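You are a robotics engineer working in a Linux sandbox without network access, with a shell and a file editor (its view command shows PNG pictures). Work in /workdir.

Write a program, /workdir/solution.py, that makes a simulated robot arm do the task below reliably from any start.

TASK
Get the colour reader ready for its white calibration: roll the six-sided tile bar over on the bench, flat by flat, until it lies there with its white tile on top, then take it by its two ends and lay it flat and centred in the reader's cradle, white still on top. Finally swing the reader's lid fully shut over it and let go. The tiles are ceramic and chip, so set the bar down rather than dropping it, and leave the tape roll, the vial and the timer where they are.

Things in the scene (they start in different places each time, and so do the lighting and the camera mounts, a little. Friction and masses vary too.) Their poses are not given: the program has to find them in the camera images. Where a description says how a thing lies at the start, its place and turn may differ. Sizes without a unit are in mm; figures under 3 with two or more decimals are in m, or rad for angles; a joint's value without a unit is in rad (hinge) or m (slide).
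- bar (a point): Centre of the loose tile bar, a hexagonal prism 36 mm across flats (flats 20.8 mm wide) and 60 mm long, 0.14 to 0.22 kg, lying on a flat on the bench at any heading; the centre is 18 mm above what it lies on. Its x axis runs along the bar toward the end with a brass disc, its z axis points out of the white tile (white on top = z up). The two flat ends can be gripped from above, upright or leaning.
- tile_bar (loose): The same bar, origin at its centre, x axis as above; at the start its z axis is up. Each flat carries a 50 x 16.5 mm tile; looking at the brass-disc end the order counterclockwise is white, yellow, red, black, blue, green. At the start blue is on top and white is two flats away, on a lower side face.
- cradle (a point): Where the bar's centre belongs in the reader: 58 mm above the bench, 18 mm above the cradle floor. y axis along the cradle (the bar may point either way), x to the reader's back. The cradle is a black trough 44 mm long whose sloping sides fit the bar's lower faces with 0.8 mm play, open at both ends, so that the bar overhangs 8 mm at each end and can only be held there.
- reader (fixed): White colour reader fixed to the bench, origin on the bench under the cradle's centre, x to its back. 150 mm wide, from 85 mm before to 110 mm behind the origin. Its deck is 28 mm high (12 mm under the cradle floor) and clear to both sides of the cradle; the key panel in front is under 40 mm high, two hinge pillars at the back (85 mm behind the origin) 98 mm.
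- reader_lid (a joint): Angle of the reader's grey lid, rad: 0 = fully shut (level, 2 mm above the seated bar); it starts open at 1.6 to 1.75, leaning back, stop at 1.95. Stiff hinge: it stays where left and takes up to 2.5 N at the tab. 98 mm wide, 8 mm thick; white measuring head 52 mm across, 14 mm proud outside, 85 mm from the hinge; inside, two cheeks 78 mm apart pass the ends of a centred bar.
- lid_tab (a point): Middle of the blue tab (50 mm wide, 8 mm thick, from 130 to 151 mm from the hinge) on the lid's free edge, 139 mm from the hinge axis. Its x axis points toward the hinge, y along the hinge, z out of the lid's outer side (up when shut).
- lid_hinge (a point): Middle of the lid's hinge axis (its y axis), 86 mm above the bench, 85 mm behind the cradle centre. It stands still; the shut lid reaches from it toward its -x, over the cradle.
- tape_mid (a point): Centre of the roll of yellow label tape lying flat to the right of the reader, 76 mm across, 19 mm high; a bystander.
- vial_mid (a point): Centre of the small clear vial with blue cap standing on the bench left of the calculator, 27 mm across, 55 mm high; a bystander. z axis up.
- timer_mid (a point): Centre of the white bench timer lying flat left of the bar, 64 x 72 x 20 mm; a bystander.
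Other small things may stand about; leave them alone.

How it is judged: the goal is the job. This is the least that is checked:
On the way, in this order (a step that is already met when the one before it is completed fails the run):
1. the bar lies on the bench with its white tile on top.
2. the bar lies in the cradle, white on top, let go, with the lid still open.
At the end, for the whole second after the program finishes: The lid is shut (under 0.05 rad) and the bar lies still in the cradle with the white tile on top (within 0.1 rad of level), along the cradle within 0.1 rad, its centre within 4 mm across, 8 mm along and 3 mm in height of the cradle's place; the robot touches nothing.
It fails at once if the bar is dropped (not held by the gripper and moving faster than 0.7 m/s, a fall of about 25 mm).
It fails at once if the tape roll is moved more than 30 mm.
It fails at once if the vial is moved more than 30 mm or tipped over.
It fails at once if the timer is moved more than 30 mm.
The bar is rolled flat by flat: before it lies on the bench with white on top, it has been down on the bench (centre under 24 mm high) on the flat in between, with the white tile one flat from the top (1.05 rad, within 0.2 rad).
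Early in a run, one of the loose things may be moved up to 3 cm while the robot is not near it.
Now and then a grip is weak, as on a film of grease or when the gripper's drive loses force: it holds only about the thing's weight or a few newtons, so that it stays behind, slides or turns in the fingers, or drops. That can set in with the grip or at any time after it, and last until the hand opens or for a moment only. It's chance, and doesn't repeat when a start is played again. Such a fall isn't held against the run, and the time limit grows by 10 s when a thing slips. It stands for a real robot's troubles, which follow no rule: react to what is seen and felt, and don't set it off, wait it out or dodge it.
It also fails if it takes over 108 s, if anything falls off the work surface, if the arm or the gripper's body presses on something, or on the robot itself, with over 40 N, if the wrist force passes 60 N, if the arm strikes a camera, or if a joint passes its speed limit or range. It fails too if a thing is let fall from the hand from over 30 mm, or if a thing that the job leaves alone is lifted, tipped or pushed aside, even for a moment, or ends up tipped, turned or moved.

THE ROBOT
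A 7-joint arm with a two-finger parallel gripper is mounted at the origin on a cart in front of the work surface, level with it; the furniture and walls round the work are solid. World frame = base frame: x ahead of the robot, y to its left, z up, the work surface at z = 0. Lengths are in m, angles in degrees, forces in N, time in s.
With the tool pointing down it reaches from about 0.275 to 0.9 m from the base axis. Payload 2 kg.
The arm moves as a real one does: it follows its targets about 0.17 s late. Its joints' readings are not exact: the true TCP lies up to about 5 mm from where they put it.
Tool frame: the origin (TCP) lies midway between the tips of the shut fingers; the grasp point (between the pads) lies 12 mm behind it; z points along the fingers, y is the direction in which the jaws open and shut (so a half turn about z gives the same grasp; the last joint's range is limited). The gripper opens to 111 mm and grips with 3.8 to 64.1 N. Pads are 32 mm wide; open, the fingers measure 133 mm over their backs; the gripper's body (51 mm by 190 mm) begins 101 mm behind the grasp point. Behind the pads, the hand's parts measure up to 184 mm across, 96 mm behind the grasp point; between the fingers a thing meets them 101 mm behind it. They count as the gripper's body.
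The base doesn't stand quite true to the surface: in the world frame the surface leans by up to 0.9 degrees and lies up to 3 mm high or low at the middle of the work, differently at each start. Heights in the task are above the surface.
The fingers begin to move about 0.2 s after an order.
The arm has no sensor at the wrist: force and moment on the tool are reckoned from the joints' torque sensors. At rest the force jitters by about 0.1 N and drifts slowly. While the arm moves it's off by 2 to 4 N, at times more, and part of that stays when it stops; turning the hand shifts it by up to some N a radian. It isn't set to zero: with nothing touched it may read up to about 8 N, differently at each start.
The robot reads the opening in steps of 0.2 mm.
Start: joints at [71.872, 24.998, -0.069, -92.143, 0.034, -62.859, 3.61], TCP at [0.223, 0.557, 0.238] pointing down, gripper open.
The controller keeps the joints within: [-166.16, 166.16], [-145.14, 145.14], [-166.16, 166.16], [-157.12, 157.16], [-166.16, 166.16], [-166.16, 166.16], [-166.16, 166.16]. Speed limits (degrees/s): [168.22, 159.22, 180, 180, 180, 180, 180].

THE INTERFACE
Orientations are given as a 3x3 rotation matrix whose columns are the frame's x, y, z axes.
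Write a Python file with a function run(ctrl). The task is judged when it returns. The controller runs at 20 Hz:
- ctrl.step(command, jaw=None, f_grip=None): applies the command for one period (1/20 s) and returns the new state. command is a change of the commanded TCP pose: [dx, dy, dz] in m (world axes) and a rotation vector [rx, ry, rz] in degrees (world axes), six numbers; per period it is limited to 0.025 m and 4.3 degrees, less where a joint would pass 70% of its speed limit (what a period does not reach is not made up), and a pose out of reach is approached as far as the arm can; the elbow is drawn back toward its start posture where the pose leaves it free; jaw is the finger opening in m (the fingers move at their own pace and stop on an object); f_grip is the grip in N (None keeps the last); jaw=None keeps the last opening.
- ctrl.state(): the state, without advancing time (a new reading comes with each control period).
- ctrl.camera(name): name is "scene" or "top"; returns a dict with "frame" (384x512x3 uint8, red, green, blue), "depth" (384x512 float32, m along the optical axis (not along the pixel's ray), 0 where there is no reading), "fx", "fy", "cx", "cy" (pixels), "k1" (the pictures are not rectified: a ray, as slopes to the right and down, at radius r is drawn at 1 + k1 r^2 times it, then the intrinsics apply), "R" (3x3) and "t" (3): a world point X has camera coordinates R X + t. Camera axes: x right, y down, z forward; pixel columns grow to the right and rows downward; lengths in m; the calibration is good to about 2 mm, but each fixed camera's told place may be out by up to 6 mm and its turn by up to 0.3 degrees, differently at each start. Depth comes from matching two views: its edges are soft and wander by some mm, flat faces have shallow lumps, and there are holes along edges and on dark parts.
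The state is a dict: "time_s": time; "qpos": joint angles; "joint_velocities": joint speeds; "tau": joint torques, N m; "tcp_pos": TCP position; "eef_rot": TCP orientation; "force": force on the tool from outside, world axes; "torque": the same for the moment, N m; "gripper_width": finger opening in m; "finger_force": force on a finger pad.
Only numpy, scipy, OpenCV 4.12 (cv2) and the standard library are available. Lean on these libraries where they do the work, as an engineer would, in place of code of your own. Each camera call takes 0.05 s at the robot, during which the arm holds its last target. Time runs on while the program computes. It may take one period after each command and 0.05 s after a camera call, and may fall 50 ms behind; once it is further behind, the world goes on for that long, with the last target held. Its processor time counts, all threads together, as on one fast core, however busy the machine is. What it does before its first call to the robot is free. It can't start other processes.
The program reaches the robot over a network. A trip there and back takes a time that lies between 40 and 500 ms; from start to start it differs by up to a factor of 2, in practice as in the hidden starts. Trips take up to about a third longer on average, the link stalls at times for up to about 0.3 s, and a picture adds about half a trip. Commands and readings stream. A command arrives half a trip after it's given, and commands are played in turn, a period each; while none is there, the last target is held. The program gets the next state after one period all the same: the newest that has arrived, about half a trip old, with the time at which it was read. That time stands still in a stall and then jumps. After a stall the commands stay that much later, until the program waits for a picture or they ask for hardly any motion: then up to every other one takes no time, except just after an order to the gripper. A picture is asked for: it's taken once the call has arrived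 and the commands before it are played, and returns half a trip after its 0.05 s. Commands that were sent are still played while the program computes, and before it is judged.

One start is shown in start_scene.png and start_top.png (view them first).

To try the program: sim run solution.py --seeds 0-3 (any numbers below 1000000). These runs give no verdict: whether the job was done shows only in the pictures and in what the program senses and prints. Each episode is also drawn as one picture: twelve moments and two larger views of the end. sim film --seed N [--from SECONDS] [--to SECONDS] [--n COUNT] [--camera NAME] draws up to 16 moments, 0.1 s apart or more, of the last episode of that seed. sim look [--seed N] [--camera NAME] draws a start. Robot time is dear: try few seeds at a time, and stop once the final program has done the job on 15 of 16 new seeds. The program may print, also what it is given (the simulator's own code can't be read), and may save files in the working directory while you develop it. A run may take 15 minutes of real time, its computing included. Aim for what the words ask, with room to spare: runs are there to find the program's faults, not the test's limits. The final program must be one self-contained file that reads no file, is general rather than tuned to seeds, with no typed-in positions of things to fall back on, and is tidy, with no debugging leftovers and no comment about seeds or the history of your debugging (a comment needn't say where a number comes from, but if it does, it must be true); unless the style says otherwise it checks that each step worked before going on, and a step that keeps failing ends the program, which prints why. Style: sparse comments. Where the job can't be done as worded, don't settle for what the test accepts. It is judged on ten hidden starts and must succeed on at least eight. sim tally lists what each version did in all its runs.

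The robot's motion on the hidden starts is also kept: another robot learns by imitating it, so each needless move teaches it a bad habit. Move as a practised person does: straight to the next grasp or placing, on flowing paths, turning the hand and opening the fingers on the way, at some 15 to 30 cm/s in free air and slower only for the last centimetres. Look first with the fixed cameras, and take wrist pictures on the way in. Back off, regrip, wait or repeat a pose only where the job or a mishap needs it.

View /workdir/start_scene.png

View /workdir/start_top.png

```bash
cd /workdir; ls -la; sim --help; sim run --help; sim look --help; sim film --help; nproc; python3 -c "import scipy,cv2,sys;print(scipy.__version__,cv2.__version__,sys.version)"; python3 -c "import matplotlib"
```

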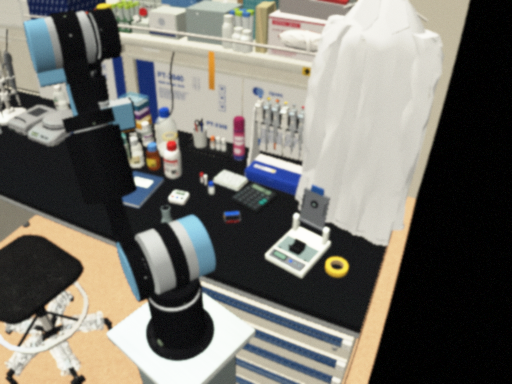

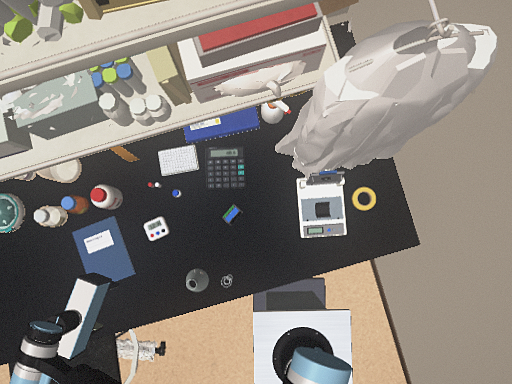

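```text
total 688
drwxr-xr-x  3 agent agent   4096 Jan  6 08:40 .
drwxr-xr-x 23 root  root    4096 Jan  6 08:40 ..
drwxr-xr-x  2 agent agent   4096 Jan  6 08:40 pics
-rw-r--r--  1 agent agent 329517 Jan  1  1970 start_scene.png
-rw-r--r--  1 agent agent 358328 Jan  1  1970 start_top.png
usage: sim [-h] {run,look,film,tally} ...

positional arguments:
  {run,look,film,tally}

options:
  -h, --help            show this help message and exit
usage: sim run [-h] [--seeds SEEDS] [--film] program

positional arguments:
  program

options:
  -h, --help     show this help message and exit
  --seeds SEEDS
  --film
usage: sim look [-h] [--seed SEED] [--camera CAMERA]

options:
  -h, --help       show this help message and exit
  --seed SEED
  --camera CAMERA
usage: sim film [-h] [--seed SEED] [--from START] [--to STOP] [--n N]
                [--camera CAMERA]

options:
  -h, --help       show this help message and exit
  --seed SEED
  --from START
  --to STOP
  --n N
  --camera CAMERA
4
1.16.1 4.12.0 3.13.15 (main, Aug  5 2026, 12:25:43) [GCC 15.3.0]
Traceback (most recent call last):
  File "<string>", line 1, in <module>
    import matplotlib
ModuleNotFoundError: No module named 'matplotlib'
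```

```bash
cd /workdir; mkdir -p data; cat > cap.py <<'E'
import numpy as np, pickle, time, os
def run(ctrl):
    s=ctrl.state()
    d={'s':s,'top':[],'scene':[]}
    for i in range(3):
        for n in ('top','scene'):
            d[n].append(ctrl.camera(n))
            print(n, ctrl.state()['time_s'])
    print({k:v for k,v in s.items()})
    for n in ('top','scene'): print({k:v for k,v in d[n][0].items() if k not in('frame','depth')})
    k=len(os.listdir('data'))
    pickle.dump(d,open('data/c%d.pkl'%k,'wb'))
E
sim run cap.py --seeds 0-0; ls data pics
```

```text
seed 0: ran (2.9 s)
  peaks (forces smoothed over 0.04 s; joint_speed as a share of its limit): {'wrist_N': 0.03, 'joint_speed': 0.0}
  printed:
    top 0.2
    scene 0.4667
    top 0.725
    scene 0.9917
    top 1.2667
    scene 1.5333
    {'time_s': 0.0, 'qpos': array([ 7.18715673e+01,  2.49980194e+01, -6.41279005e-02, -9.21446996e+01,
            4.13621402e-02, -6.28607464e+01,  3.61029332e+00]), 'joint_velocities': array([-0.0712754 , -0.02313312, -0.04338729, -0.00053574,  0.03866998,
            0.13288577,  0.02278261]), 'tau': array([  0.58677687, -46.8106142 ,  -1.77549911,  15.19145843,
            -0.43409314,  -0.60136013,  -0.10514899]), 'tcp_pos': array([0.2228816 , 0.55705364, 0.23845318]), 'eef_rot': array([[ 3.71622496e-01,  9.28383912e-01, -1.79751688e-04],
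           [ 9.28383927e-01, -3.71622503e-01, -4.24705712e-06],
           [-7.07426718e-05, -1.65300276e-04, -9.99999984e-01]]), 'force': array([ 1.60785221,  1.60955426, -2.60154589]), 'torque': array([ 0.19577608, -0.37625372, -0.11245188]), 'finger_force': 0.0, 'gripper_width': 0.11120200000000001}
    {'fx': 450.32775013324283, 'fy': 450.32775013324283, 'cx': 253.53154019568225, 'cy': 193.14031845960142, 'k1': -0.05146935054740038, 'R': array([[ 0.00268906, -0.99997288, -0.00685585],
           [-0.99866584, -0.00233187, -0.05158592],
           [ 0.05156853,  0.00698543, -0.99864503]]), 't': array([0.14907683, 0.52410729, 1.43873327])}
    {'fx': 425.2093550729458, 'fy': 425.2093550729458, 'cx': 253.19074048745875, 'cy': 191.8496133831197, 'k1': -0.13588778050672404, 'R': array([[ 0.61589983, -0.78709388, -0.03392095],
           [-0.48764361, -0.34705601, -0.80109665],
           [ 0.6187658 ,  0.50993662, -0.59757303]]), 't': array([-0.20341175,  0.40032439,  1.19418731])}
1 run
data:
c0.pkl

pics:
```

```bash
cd /workdir; sim run cap.py --seeds 1-7 | grep -E "seed|top [0-9]"; ls data pics; cat > v.py <<'E'
import pickle,cv2,numpy as np,sys
ims=[]
for k in range(8):
    d=pickle.load(open(f'data/c{k}.pkl','rb'))
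    ims.append(d['top'][0]['frame'][...,::-1])
cv2.imwrite('pics/all.png',np.vstack([np.hstack(ims[i:i+3]+[ims[0]*0]*(3-len(ims[i:i+3]))) for i in (0,3,6)]))
d=pickle.load(open(f'data/c0.pkl','rb'))
c=d['top'][0]
a=cv2.resize(c['frame'][140:270,190:390,::-1],None,fx=6,fy=6,interpolation=cv2.INTER_CUBIC)
z=c['depth'][140:270,190:390]
b=cv2.applyColorMap(np.clip((1.46-z)/0.15*255,0,255).astype(np.uint8),cv2.COLORMAP_TURBO);b[z==0]=0
cv2.imwrite('pics/z.png',np.vstack([a,cv2.resize(b,None,fx=6,fy=6,interpolation=cv2.INTER_NEAREST)]))
E
python3 v.py
```

View /workdir/pics/all.png

View /workdir/pics/z.png

```text
seed 1: ran (2.68 s, 0.05 s of it while the program computed)
    top 0.2167
    top 0.6583
    top 1.1083
seed 2: ran (2.64 s, 0.07 s of it while the program computed)
    top 0.2333
    top 0.6583
    top 1.075
seed 3: ran (2.88 s)
    top 0.1917
    top 0.725
    top 1.25
seed 4: ran (2.91 s, 0.06 s of it while the program computed)
    top 0.25
    top 0.7667
    top 1.2833
seed 5: ran (2.61 s)
    top 0.1583
    top 0.6083
    top 1.0333
seed 6: ran (2.99 s)
    top 0.2083
    top 0.775
    top 1.3333
seed 7: ran (3.15 s)
    top 0.225
    top 0.8417
    top 1.4583
data:
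c0.pkl
c1.pkl
c2.pkl
c3.pkl
c4.pkl
c5.pkl
c6.pkl
c7.pkl

pics:
```

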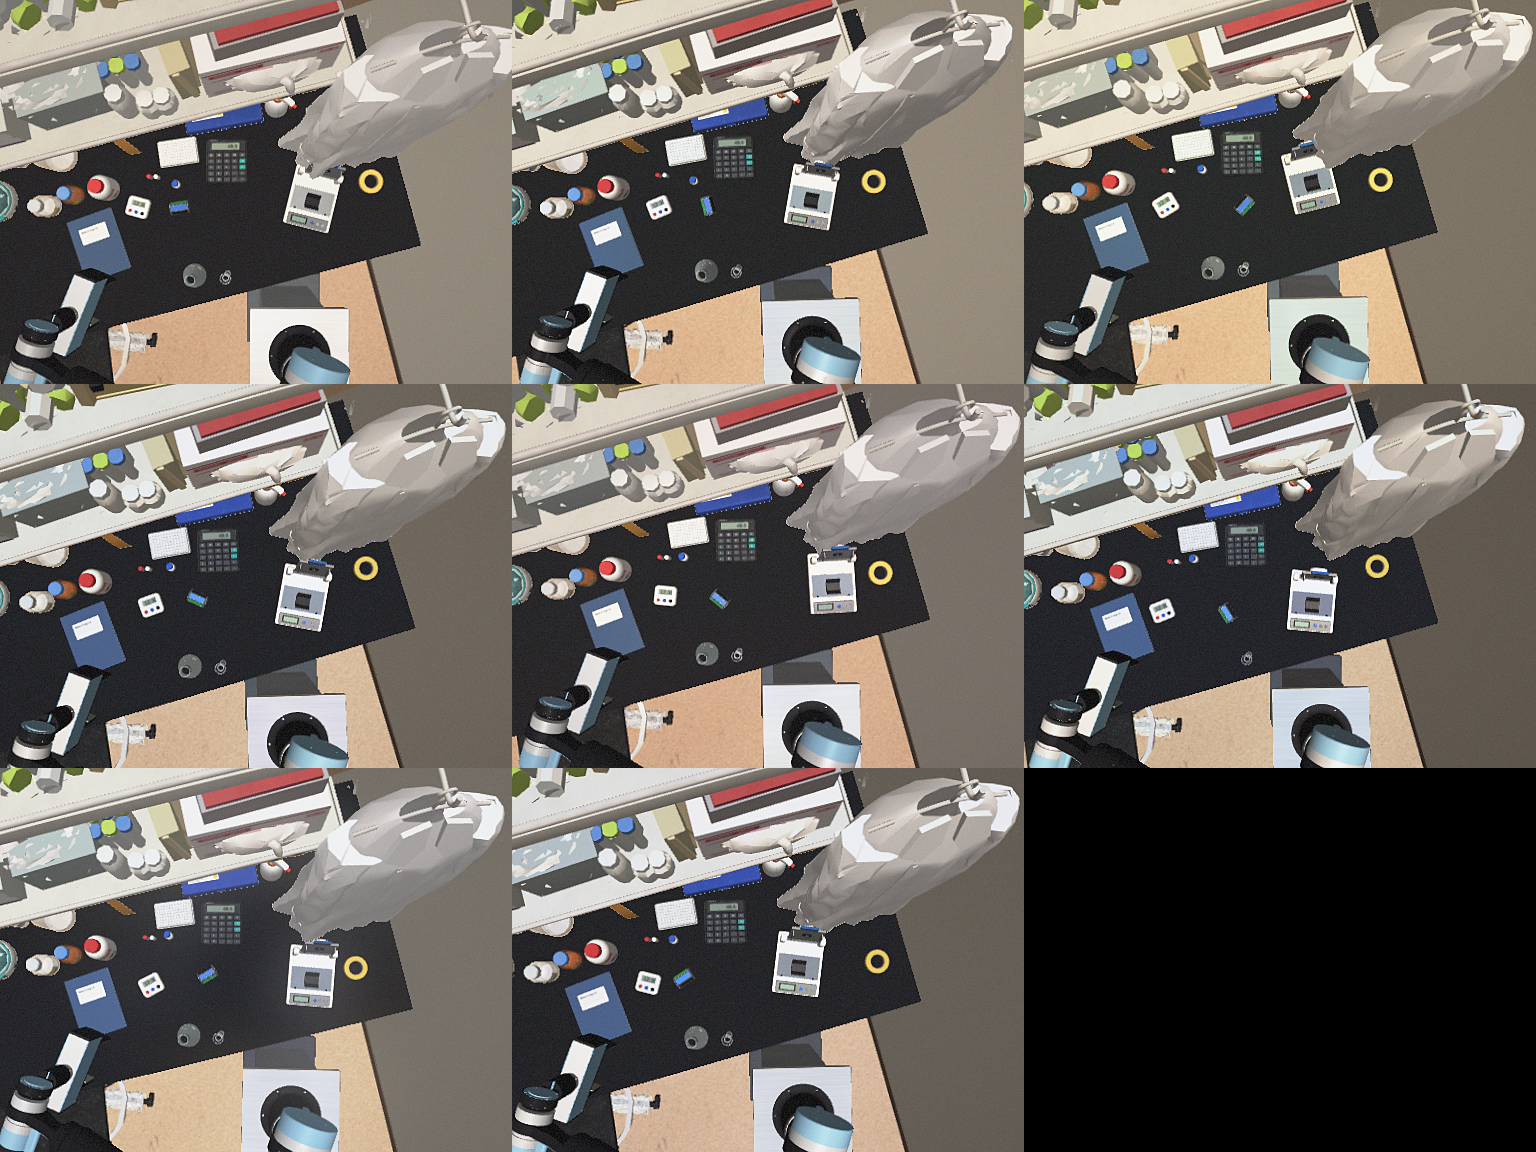

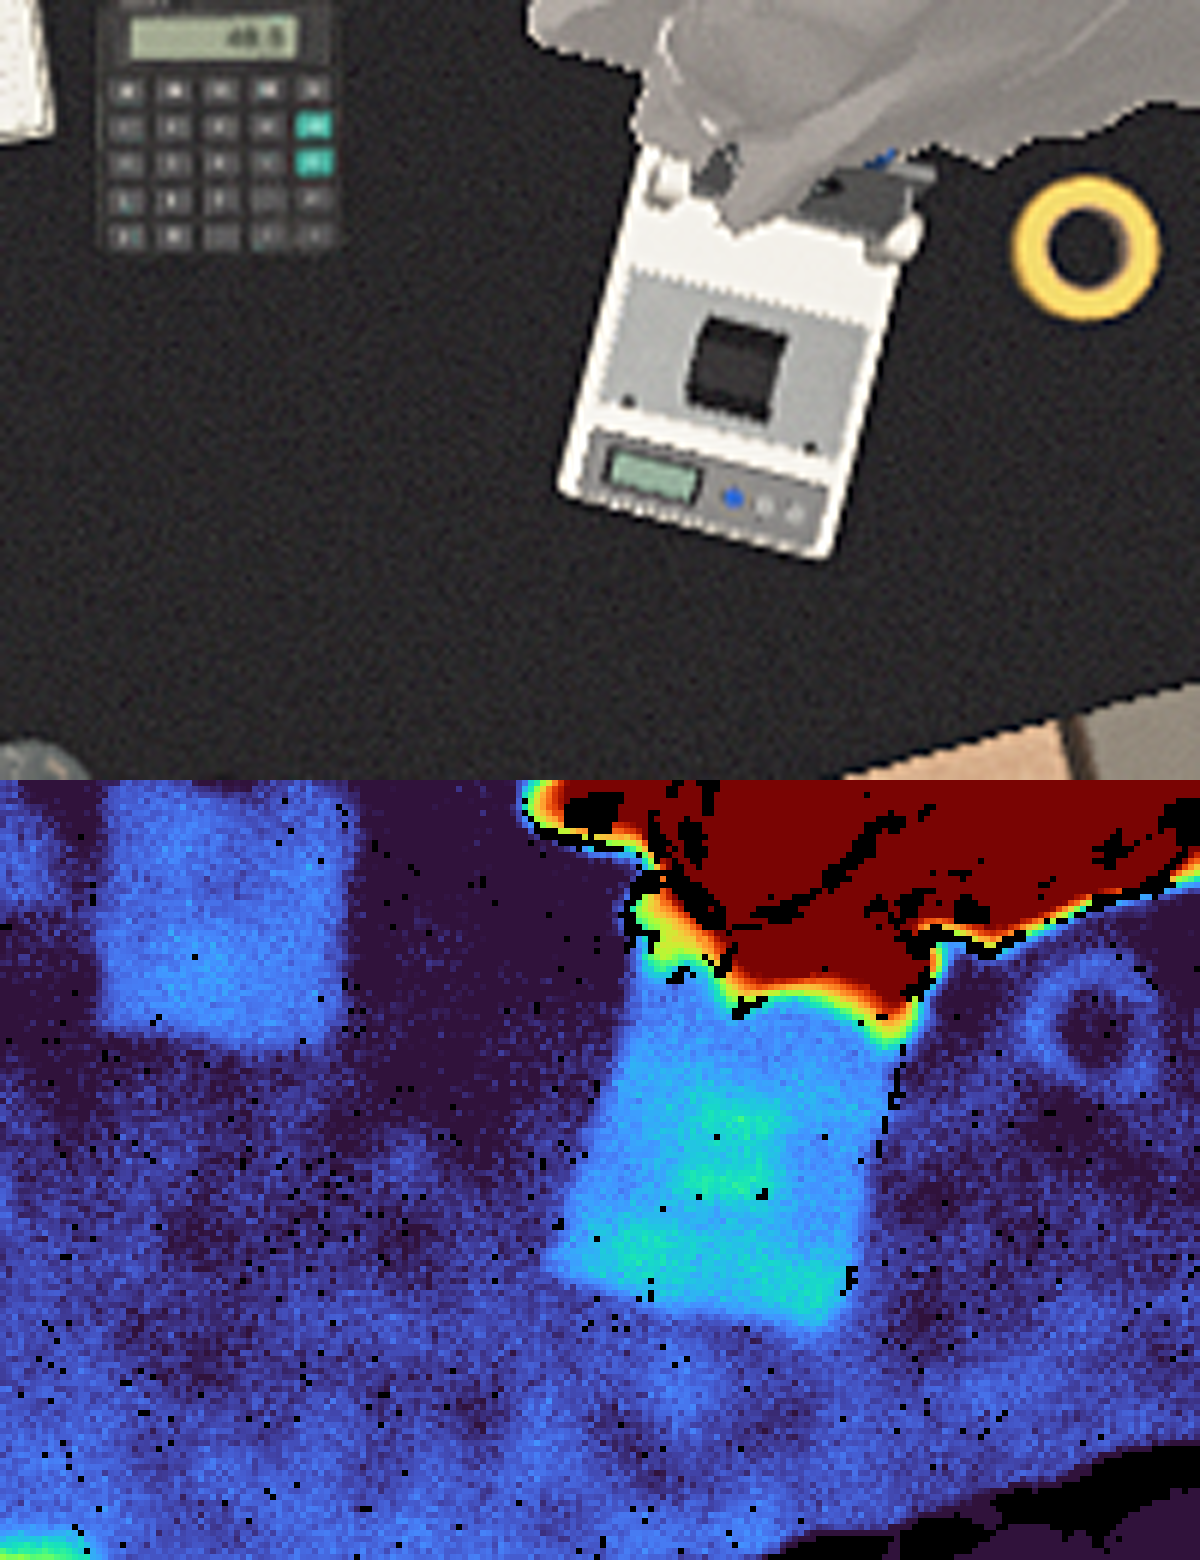

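```bash
cd /workdir; cat > lib.py <<'E'
import pickle,cv2,numpy as np
def load(k): return pickle.load(open(f'data/c{k}.pkl','rb'))
def proj(c,X):
    P=np.asarray(X)@c['R'].T+c['t']; s=P[...,:2]/P[...,2:]
    s=s*(1+c['k1']*(s**2).sum(-1,keepdims=True))
    return s*[c['fx'],c['fy']]+[c['cx'],c['cy']]
def rays(c,uv):
    d=(np.asarray(uv,float)-[c['cx'],c['cy']])/[c['fx'],c['fy']]; s=d.copy()
    for _ in range(8): s=d/(1+c['k1']*(s**2).sum(-1,keepdims=True))
    return np.concatenate([s,np.ones_like(s[...,:1])],-1)@c['R']
def org(c): return -c['R'].T@c['t']
def cloud(c):
    v,u=np.mgrid[:384,:512]
    return org(c)+rays(c,np.stack([u,v],-1))*c['depth'][...,None]
def onz(c,uv,z):
    r=rays(c,uv);o=org(c); return o+r*((z-o[2])/r[...,2:])
E
cat > v.py <<'E'
from lib import *
bars=[(179,207),(195,205),(220,205),(197,214),(207,215),(203,229),(207,206),(171,210)]
rd=[(312,200),(300,197),(289,184),(303,217),(321,203),(288,220),(311,209),(286,199)]
R1=[];R2=[];R3=[];R4=[]
for k in range(8):
    d=load(k);t=d['top'][0];s=d['scene'][0]
    print(k,org(t),org(s),t['fx'],t['k1'])
    b=onz(t,bars[k],.03);r=onz(t,rd[k],.045);print(b,r)
    def crop(cs,X,h,f):
        u,v=proj(cs[0],X).round().astype(int)
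        im=np.mean([c['frame'] for c in cs],0).astype(np.uint8)
        return cv2.resize(im[v-h:v+h,u-h:u+h,::-1],None,fx=f,fy=f,interpolation=cv2.INTER_NEAREST)
    R1.append(crop(d['top'],b,16,12));R2.append(crop(d['scene'],b,16,12))
    R3.append(crop(d['top'],r,48,4));R4.append(crop(d['scene'],r+[.03,0,.05],48,4))
f=lambda A,B:np.vstack([np.hstack(A[:4]),np.hstack(B[:4]),np.hstack(A[4:]),np.hstack(B[4:])])
cv2.imwrite('pics/a.png',f(R1,R2));cv2.imwrite('pics/b.png',f(R3,R4))
E
python3 v.py
```

View /workdir/pics/a.png

View /workdir/pics/b.png

```text
0 [0.44881381 0.14024478 1.46484243] [-0.41842538 -0.630129    1.02741274] 450.32775013324283 -0.05146935054740038
[0.47802768 0.38820332 0.03      ] [ 0.50089422 -0.03433452  0.045     ]
1 [0.4305591  0.11879342 1.48556786] [-0.42608997 -0.63258571  1.02844958] 450.32775013324283 -0.05146935054740038
[0.47390946 0.32892272 0.03      ] [ 0.48903242 -0.01032391  0.045     ]
2 [0.46631598 0.14298129 1.45804028] [-0.38961066 -0.60228776  1.04519161] 450.32775013324283 -0.05146935054740038
[0.45194952 0.23941632 0.03      ] [0.51386795 0.02056062 0.045     ]
3 [0.46291736 0.14483302 1.45749583] [-0.39847806 -0.5958781   1.06783487] 450.32775013324283 -0.05146935054740038
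[0.46885769 0.31147744 0.03      ] [ 0.44865169 -0.02213225  0.045     ]
4 [0.42769709 0.12744263 1.4779695 ] [-0.42919749 -0.6146145   1.02427842] 450.32775013324283 -0.05146935054740038
[0.4317982 0.2877907 0.03     ] [ 0.46534612 -0.07717848  0.045     ]
5 [0.42389796 0.12140545 1.48461155] [-0.41339927 -0.60674617  1.02324135] 450.32775013324283 -0.05146935054740038
[0.40086989 0.29991234 0.03      ] [0.42432278 0.02615611 0.045     ]
6 [0.44724066 0.11874674 1.48580388] [-0.38973901 -0.59577664  1.06702   ] 450.32775013324283 -0.05146935054740038
[0.45509252 0.27845051 0.03      ] [ 0.45364304 -0.0561224   0.045     ]
7 [0.43871386 0.13430433 1.45423705] [-0.43907356 -0.62735944  1.01473831] 450.32775013324283 -0.05146935054740038
[0.44428133 0.37124472 0.03      ] [0.47345841 0.00862519 0.045     ]
```

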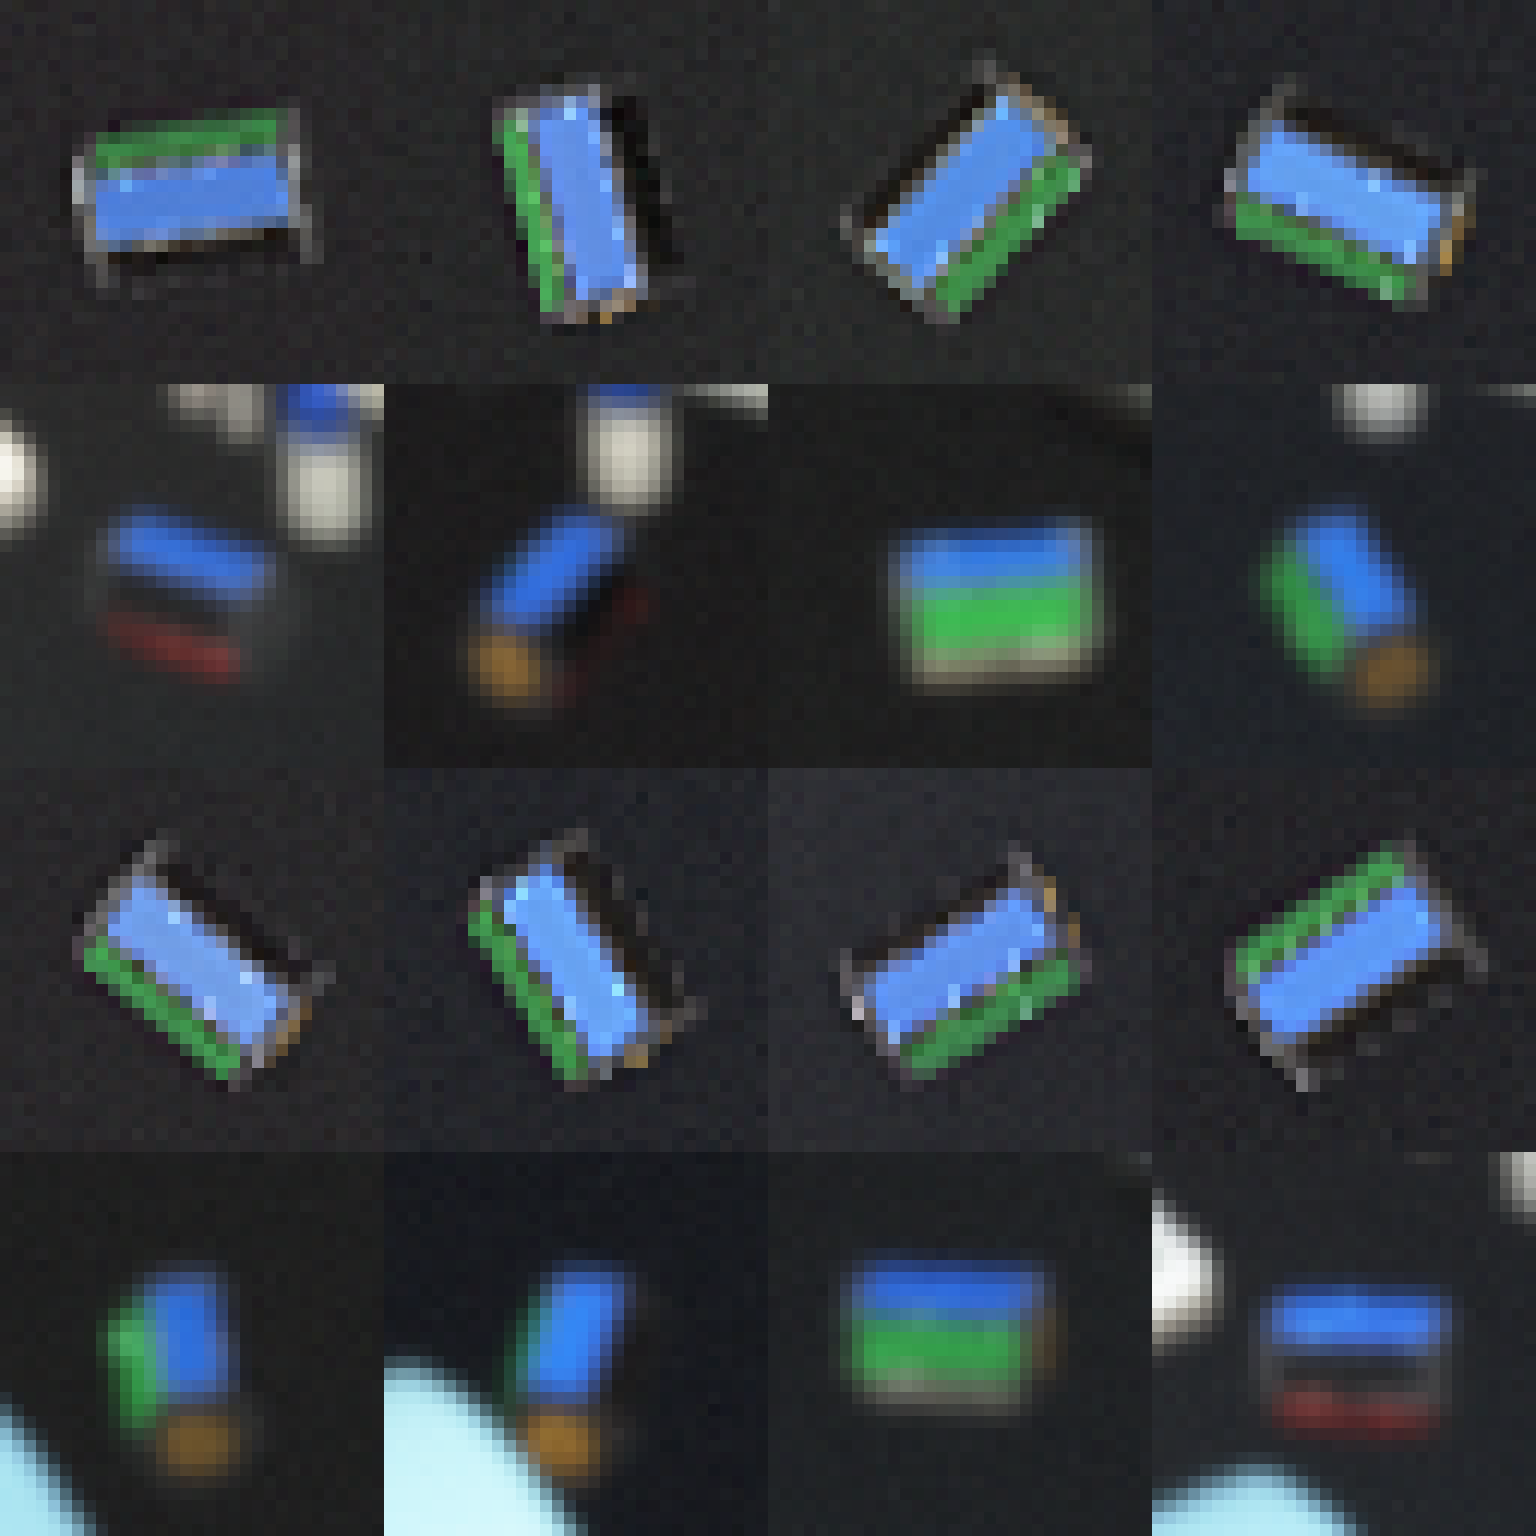

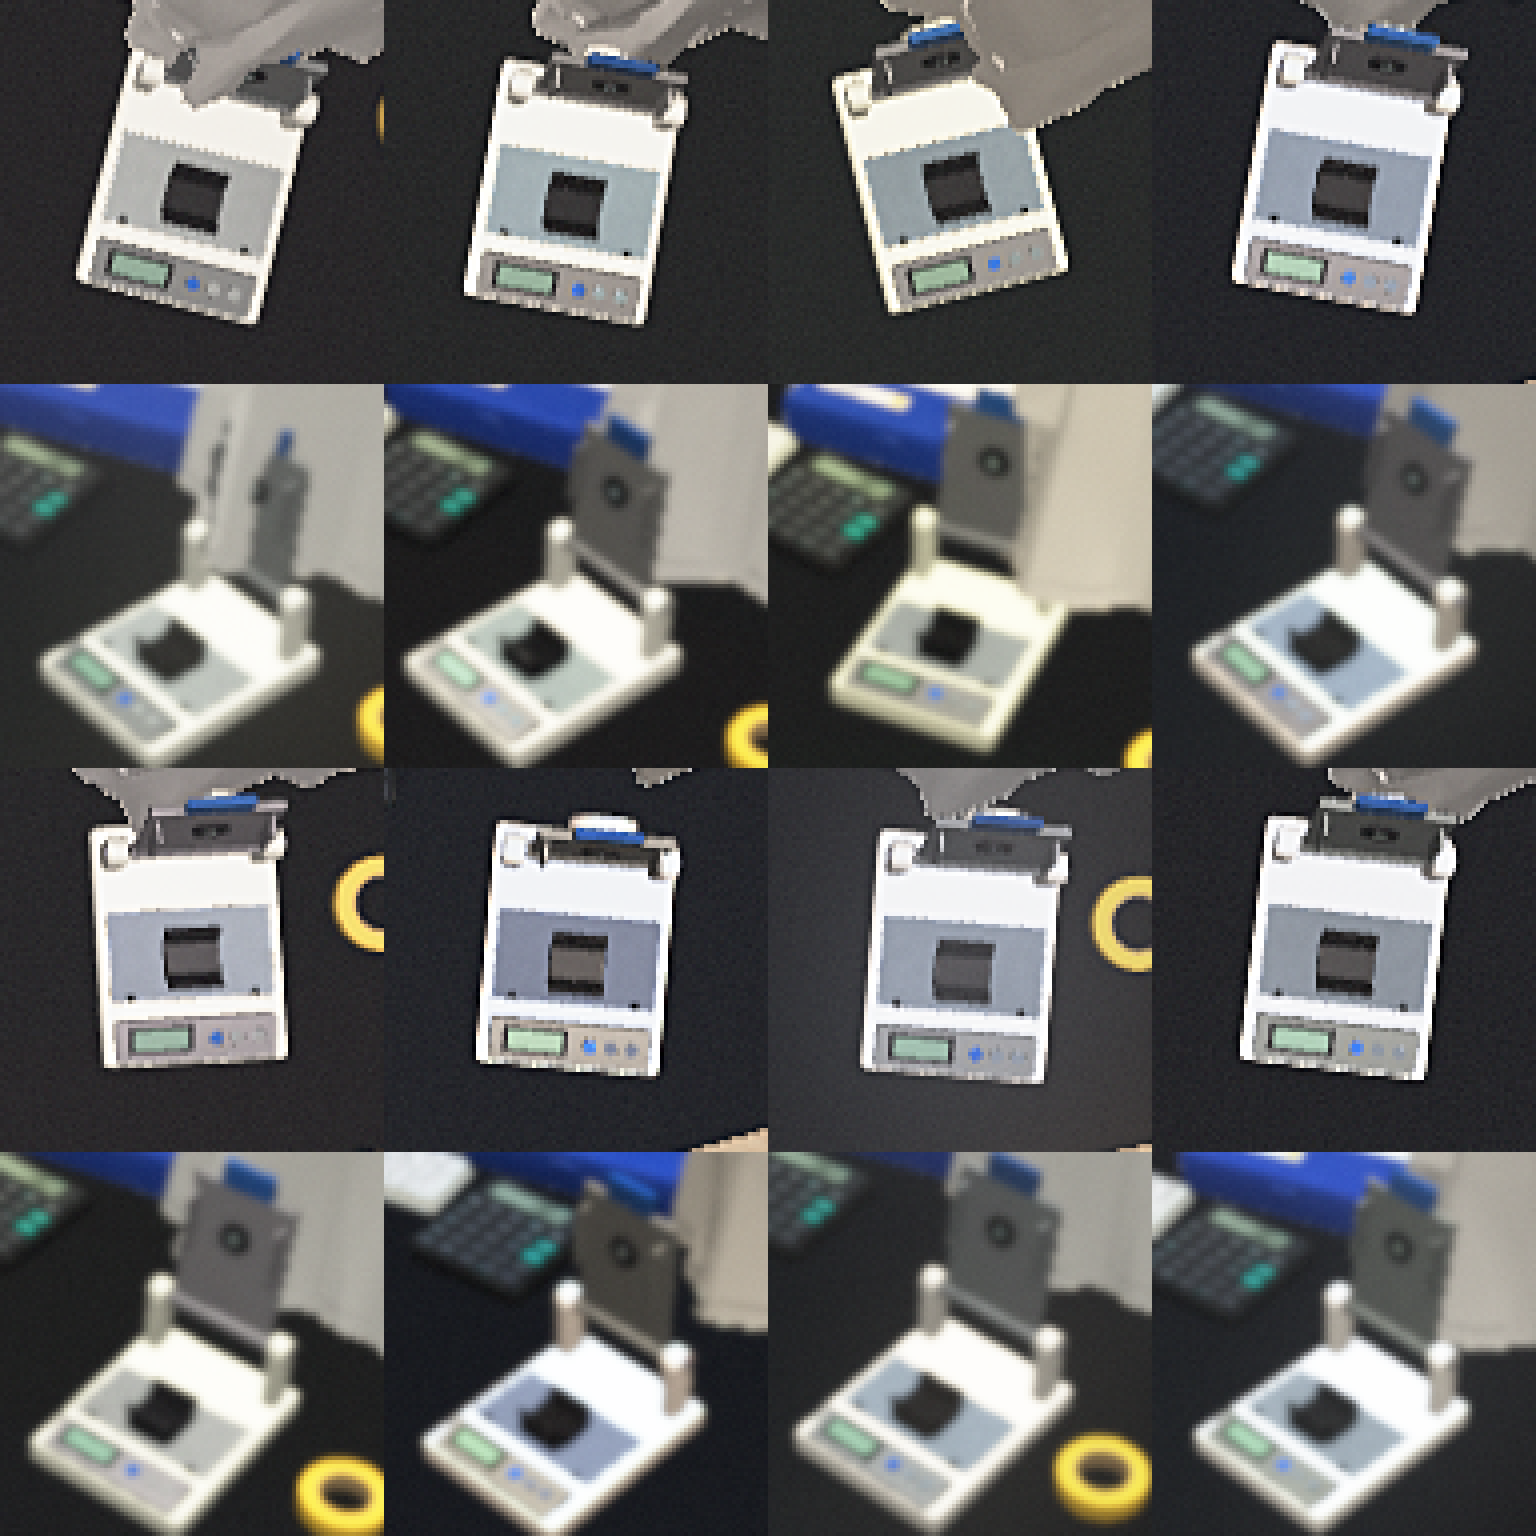

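```bash
cd /workdir; cat > v.py <<'E'
from lib import *
out=[]
for k in (0,5):
    d=load(k)
    P=np.concatenate([cloud(c)[c['depth']>0] for n in('top','scene') for c in d[n]])
    C=np.concatenate([c['frame'][c['depth']>0] for n in('top','scene') for c in d[n]])
    s=700
    u=((0.8-P[:,1])*s).astype(int);v=((1.0-P[:,0])*s).astype(int)
    ok=(u>=0)&(u<770)&(v>=0)&(v<700)&(P[:,2]<0.7)
    o=np.argsort(P[ok,2]);u,v,z,c=u[ok][o],v[ok][o],P[ok,2][o],C[ok][o]
    H=np.zeros((700,770),np.uint8);H[v,u]=np.clip(z/.5*235+20,1,255);H=cv2.dilate(H,np.ones((2,2)))
    im=cv2.applyColorMap(H,cv2.COLORMAP_TURBO);im[H==0]=0
    I=np.zeros((700,770,3),np.uint8);I[v,u]=c[:,::-1];I=cv2.dilate(I,np.ones((2,2)))
    for i in range(11):
        for m in(im,I):
            cv2.line(m,(0,70*i),(770,70*i),(90,90,90));cv2.line(m,(70*i,0),(70*i,700),(90,90,90))
            cv2.putText(m,'%.1f'%(1-.1*i),(0,70*i),0,.4,(255,255,255));cv2.putText(m,'%.1f'%(.8-.1*i),(70*i,690),0,.4,(255,255,255))
    out.append(np.hstack([im,I]))
cv2.imwrite('pics/a.png',np.vstack(out))
from scipy.optimize import least_squares
for k in range(8):
    d=load(k)
    for n in('top','scene'):
      for c in d[n][:2]:
        P=cloud(c);m=(c['depth']>0)&(abs(P[...,2])<.02)&(c['frame'].max(-1)<70)&(P[...,0]>.25)&(P[...,0]<.65)&(P[...,1]>-.25)&(P[...,1]<.55)
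        p=P[m];A=np.c_[p[:,0]-.45,p[:,1]-.15,np.ones(len(p))]
        r=least_squares(lambda w:A@w-p[:,2],np.zeros(3),loss='cauchy',f_scale=.004)
        print(k,n,len(p),np.degrees(r.x[:2]).round(2),(r.x[2]*1e3).round(1),np.std(r.fun).round(4))
E
python3 v.py
```

View /workdir/pics/a.png

```text
0 top 21167 [-0.1   0.42] 9.9 0.0044
0 top 21067 [0.1 0.4] 9.9 0.0044
0 scene 10380 [0.33 1.19] 7.5 0.0044
0 scene 10324 [0.37 1.1 ] 7.4 0.0046
1 top 20835 [0.4  0.66] -3.9 0.0054
1 top 20945 [0.45 0.7 ] -3.7 0.0054
1 scene 8558 [0.34 1.08] 3.2 0.005
1 scene 8354 [0.43 1.05] 3.2 0.0048
2 top 21962 [-0.59  0.2 ] -0.2 0.0052
2 top 21951 [-0.56  0.05] -0.2 0.0052
2 scene 9386 [-0.43  0.47] -5.7 0.0054
2 scene 9645 [-0.14  0.58] -6.0 0.0052
3 top 21233 [-0.41 -0.13] 6.3 0.0047
3 top 21209 [-0.49 -0.06] 6.3 0.0047
3 scene 10837 [-0.45 -0.03] 2.5 0.0052
3 scene 10804 [-0.21 -0.07] 2.1 0.0054
4 top 20996 [0.91 0.05] 3.3 0.0049
4 top 21026 [1.06 0.16] 3.5 0.0047
4 scene 8645 [1.59 0.37] -4.2 0.0054
4 scene 8907 [1.51 0.35] -4.7 0.0052
5 top 21005 [0.09 0.83] -1.0 0.0053
5 top 21029 [0.4  0.79] -1.2 0.0054
5 scene 9649 [0.28 0.79] -5.9 0.0054
5 scene 9022 [-0.39  0.8 ] -5.6 0.0058
6 top 20250 [-0.41  0.08] 8.9 0.0046
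6 top 20282 [-0.22  0.15] 9.0 0.0047
6 scene 9861 [-0.35  0.51] 11.4 0.005
6 scene 9866 [-0.15  0.48] 11.5 0.0049
7 top 21641 [0.34 0.66] -1.0 0.0049
7 top 21665 [0.6  0.69] -1.1 0.0049
7 scene 9905 [0.64 0.91] 2.3 0.0047
7 scene 9950 [0.39 0.95] 2.1 0.0046
```

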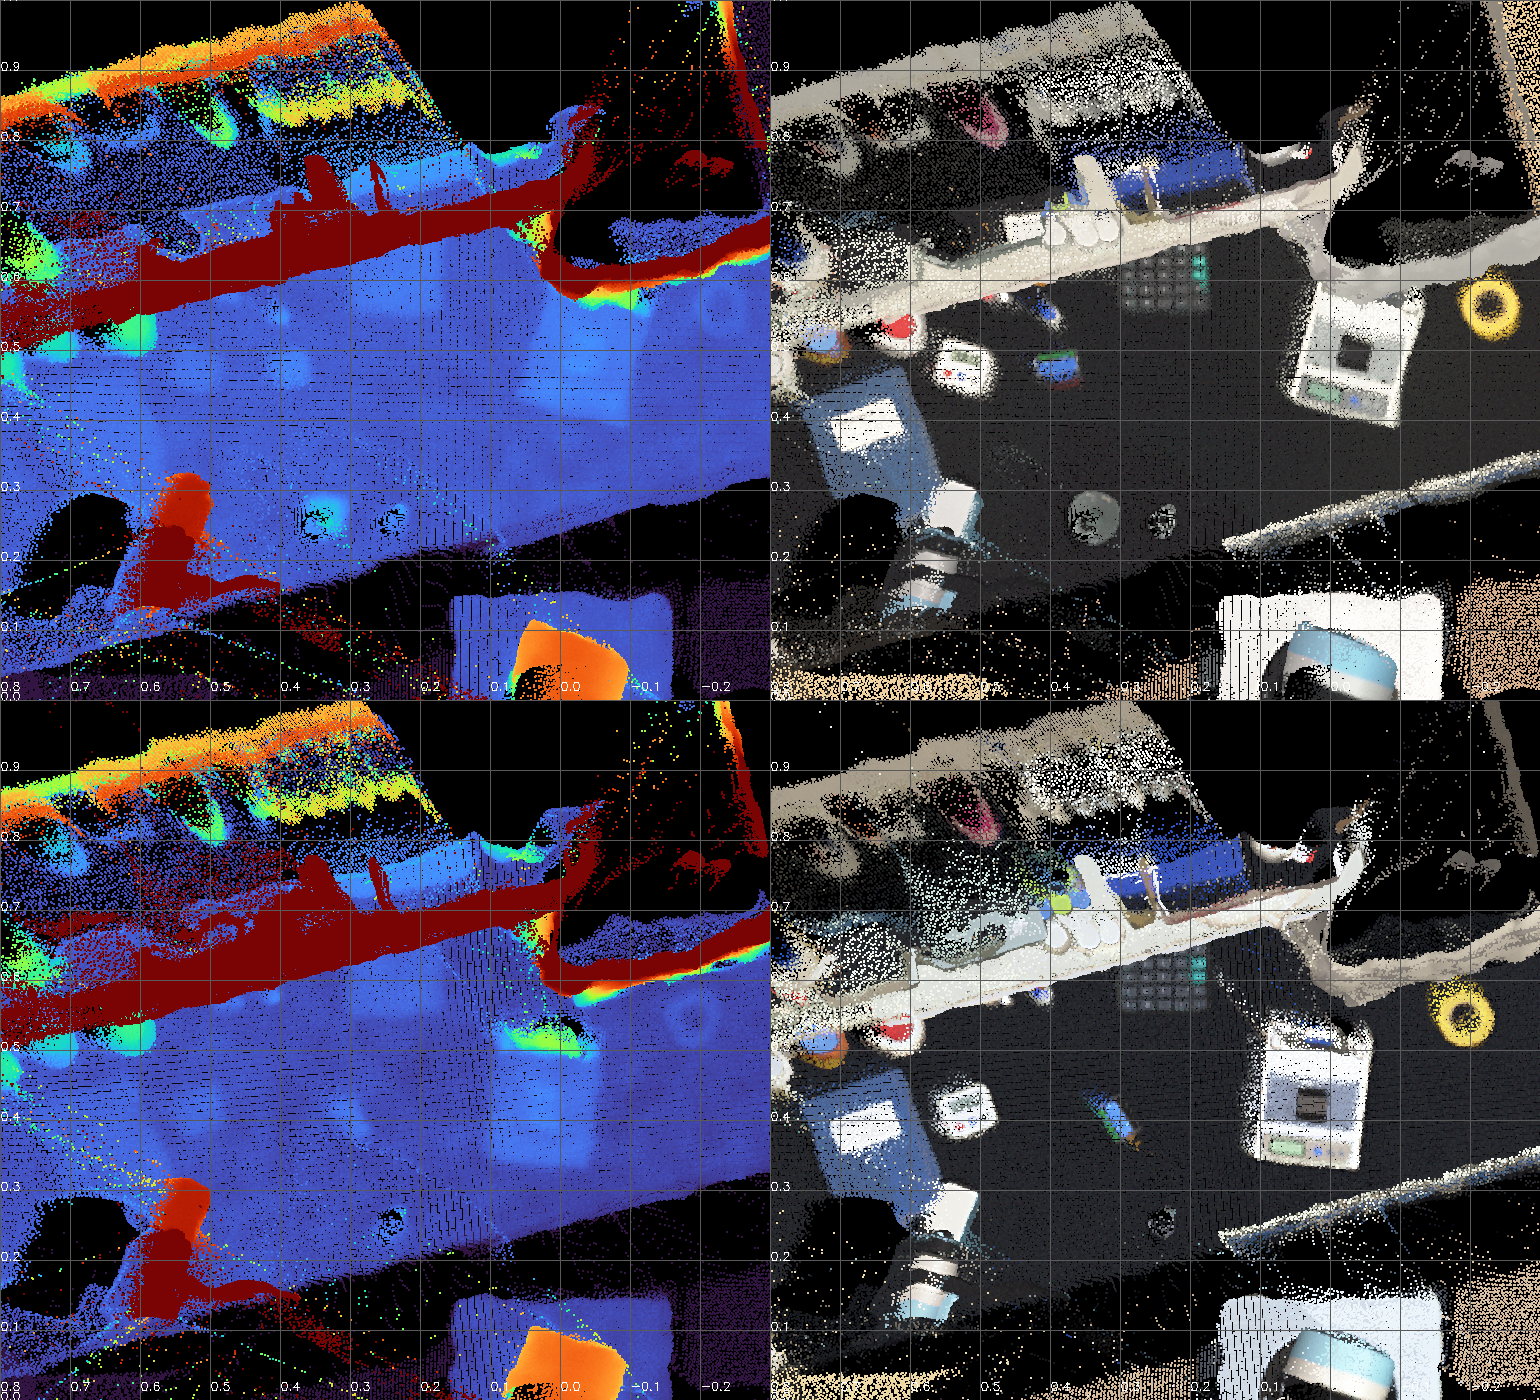

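```bash
cd /workdir; cat > exp1.py <<'E'
import numpy as np, pickle
from scipy.spatial.transform import Rotation as Ro
def ori(h,lean=0,side=0):
    return (Ro.from_euler('z',h,degrees=True)*Ro.from_euler('y',lean,degrees=True)*Ro.from_euler('x',side,degrees=True)*Ro.from_euler('x',180,degrees=True))
def run(ctrl):
    s=ctrl.state(); P=[s['tcp_pos'].copy(),Ro.from_matrix(s['eef_rot'])]; L=[];pics=[]
    def step(p,R,jaw=None,tag=''):
        s=ctrl.step(np.r_[p-P[0],(R*P[1].inv()).as_rotvec(degrees=True)],jaw=jaw);P[0]=p;P[1]=R
        L.append((tag,p,R.as_matrix(),s));return s
    def go(p,R,jaw=None,w=8):
        p=np.array(p,float);p0,R0=P;rv=(R*R0.inv()).as_rotvec()
        n=int(max(np.linalg.norm(p-p0)/.2,np.degrees(np.linalg.norm(rv))/45,.4)*20)+1
        for i in range(1,n+1):
            u=i/n;u=u*u*(3-2*u);step(p0+(p-p0)*u,Ro.from_rotvec(rv*u)*R0,jaw,'mv')
        for i in range(w):s=step(p,R,jaw,'w')
    def snap():
        a=ctrl.camera('top');b=ctrl.camera('scene');s=step(*P);pics.append((a,b,s));print(len(pics),s['time_s'],s['qpos'].round(1),((s['tcp_pos']-P[0])*1e3).round(2),s['force'].round(1))
    snap()
    b=np.array([.40,.30,.075])
    go([.38,.33,.15],ori(35),.085,0)
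    for h,l in((35,0),(35,-30),(35,30),(125,30),(125,-30)):
        go(b,ori(h,l));snap()
    go([.42,.2,.06],ori(20),0.0);go([.42,.2,.015],ori(20));f0=L[-1][3]['force']
    for i in range(150):
        s=step(P[0]-[0,0,.00025],P[1],tag='touch')
        if s['force'][2]-f0[2]>8:break
    for i in range(12):step(*P,tag='hold')
    go([.40,.2,.15],ori(0,-25),.085,0);go([.42,.026,.12],ori(0,-25));snap()
    go([.42,.026,.30],ori(0,0),0.0);snap()
    go([.54,-.02,.27],ori(0,0));f0=L[-1][3]['force']
    for i in range(100):
        s=step(P[0]+[.001,0,0],P[1],tag='coat')
        if np.linalg.norm(s['force']-f0)>7:break
    print('coat',s['tcp_pos'],s['force']-f0);snap()
    pickle.dump((L,pics),open('data/e1.pkl','wb'))
E
sim run exp1.py --seeds 5-5; ls pics
```

```text
seed 5: stopped at 30.68 s: the arm or the gripper's body pressed on something with over 40 N (arm wrist1 on shelf_0_3_c6) (30.68 s)
  peaks (forces smoothed over 0.04 s; joint_speed as a share of its limit): {'wrist_N': 45.7, 'joint_speed': 0.6}
  printed:
    1 0.4417 [ 71.9  25.   -0.1 -92.1   0.  -62.9   3.6] [0.02 0.02 0.01] [-0.2 -1.5 -0.4]
    2 3.2333 [  47.5   30.3   -8.3 -113.5    7.   -36.6   -0.4] [0.16 0.32 0.51] [ 1.1 -3.  -0.4]
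    3 4.8667 [  48.1   24.8   -4.5 -139.3   12.2   13.9   -3. ] [ 0.25 -0.01  0.11] [ 0.1 -4.   0.5]
    4 7.0917 [ 39.8  45.4  -0.3 -88.9   2.5 -75.7   3.2] [0.13 0.05 0.3 ] [ 3.2 -1.4 -2. ]
    5 10.0333 [  61.5   36.    -3.1 -115.2  -35.4  -47.7  -37.6] [ 0.04 -0.03 -0.06] [-0.9 -2.1 -0.4]
    6 12.275 [   2.    31.8   25.3 -115.    24.   -44.1 -119.2] [-0.33  0.6   0.1 ] [-0.2 -5.5 -0.6]
    7 22.3667 [  32.5   15.8  -21.  -142.     1.1    1.2   12.2] [-0.08  1.01 -0.07] [ 1.1 -2.9 -0.3]
    8 24.2 [  24.1    7.3  -16.7 -108.2    2.3  -64.9    6.6] [-0.03  0.08 -0.08] [ 1.8 -4.5 -1.2]
    coat [ 0.63463072 -0.02000439  0.27001564] [-0.72824261  0.95921132  0.92845121]
seed 5 drawn, picture: /workdir/pics/film_9_5.png
1 run
a.png
all.png
b.png
film_9_5.png
z.png
```

View /workdir/pics/film_9_5.png

```bash
cd /workdir; ls data
```

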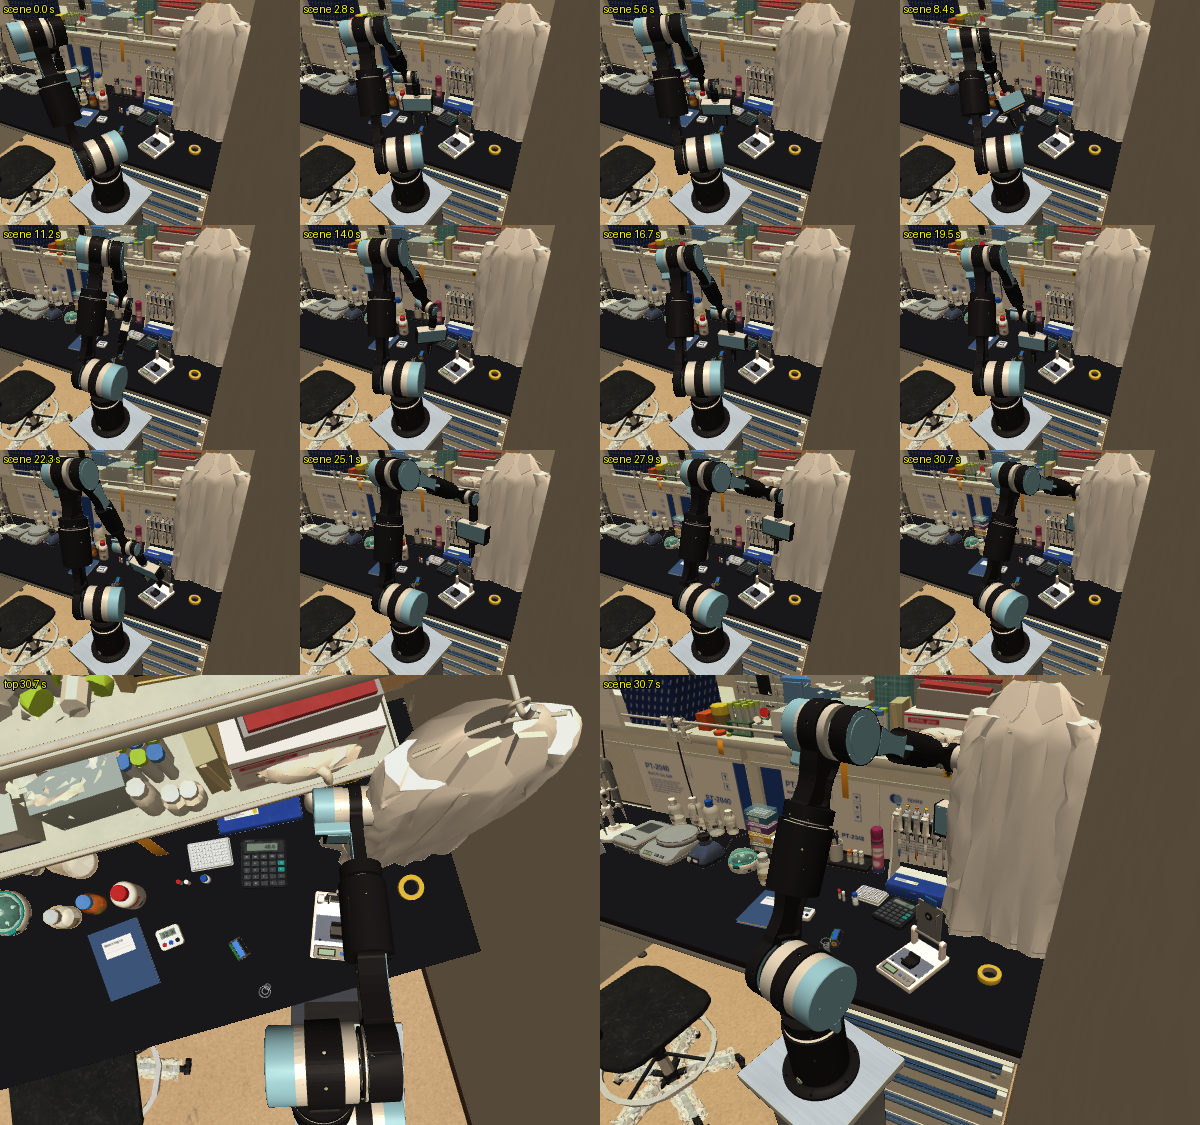

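```text
c0.pkl
c1.pkl
c2.pkl
c3.pkl
c4.pkl
c5.pkl
c6.pkl
c7.pkl
```

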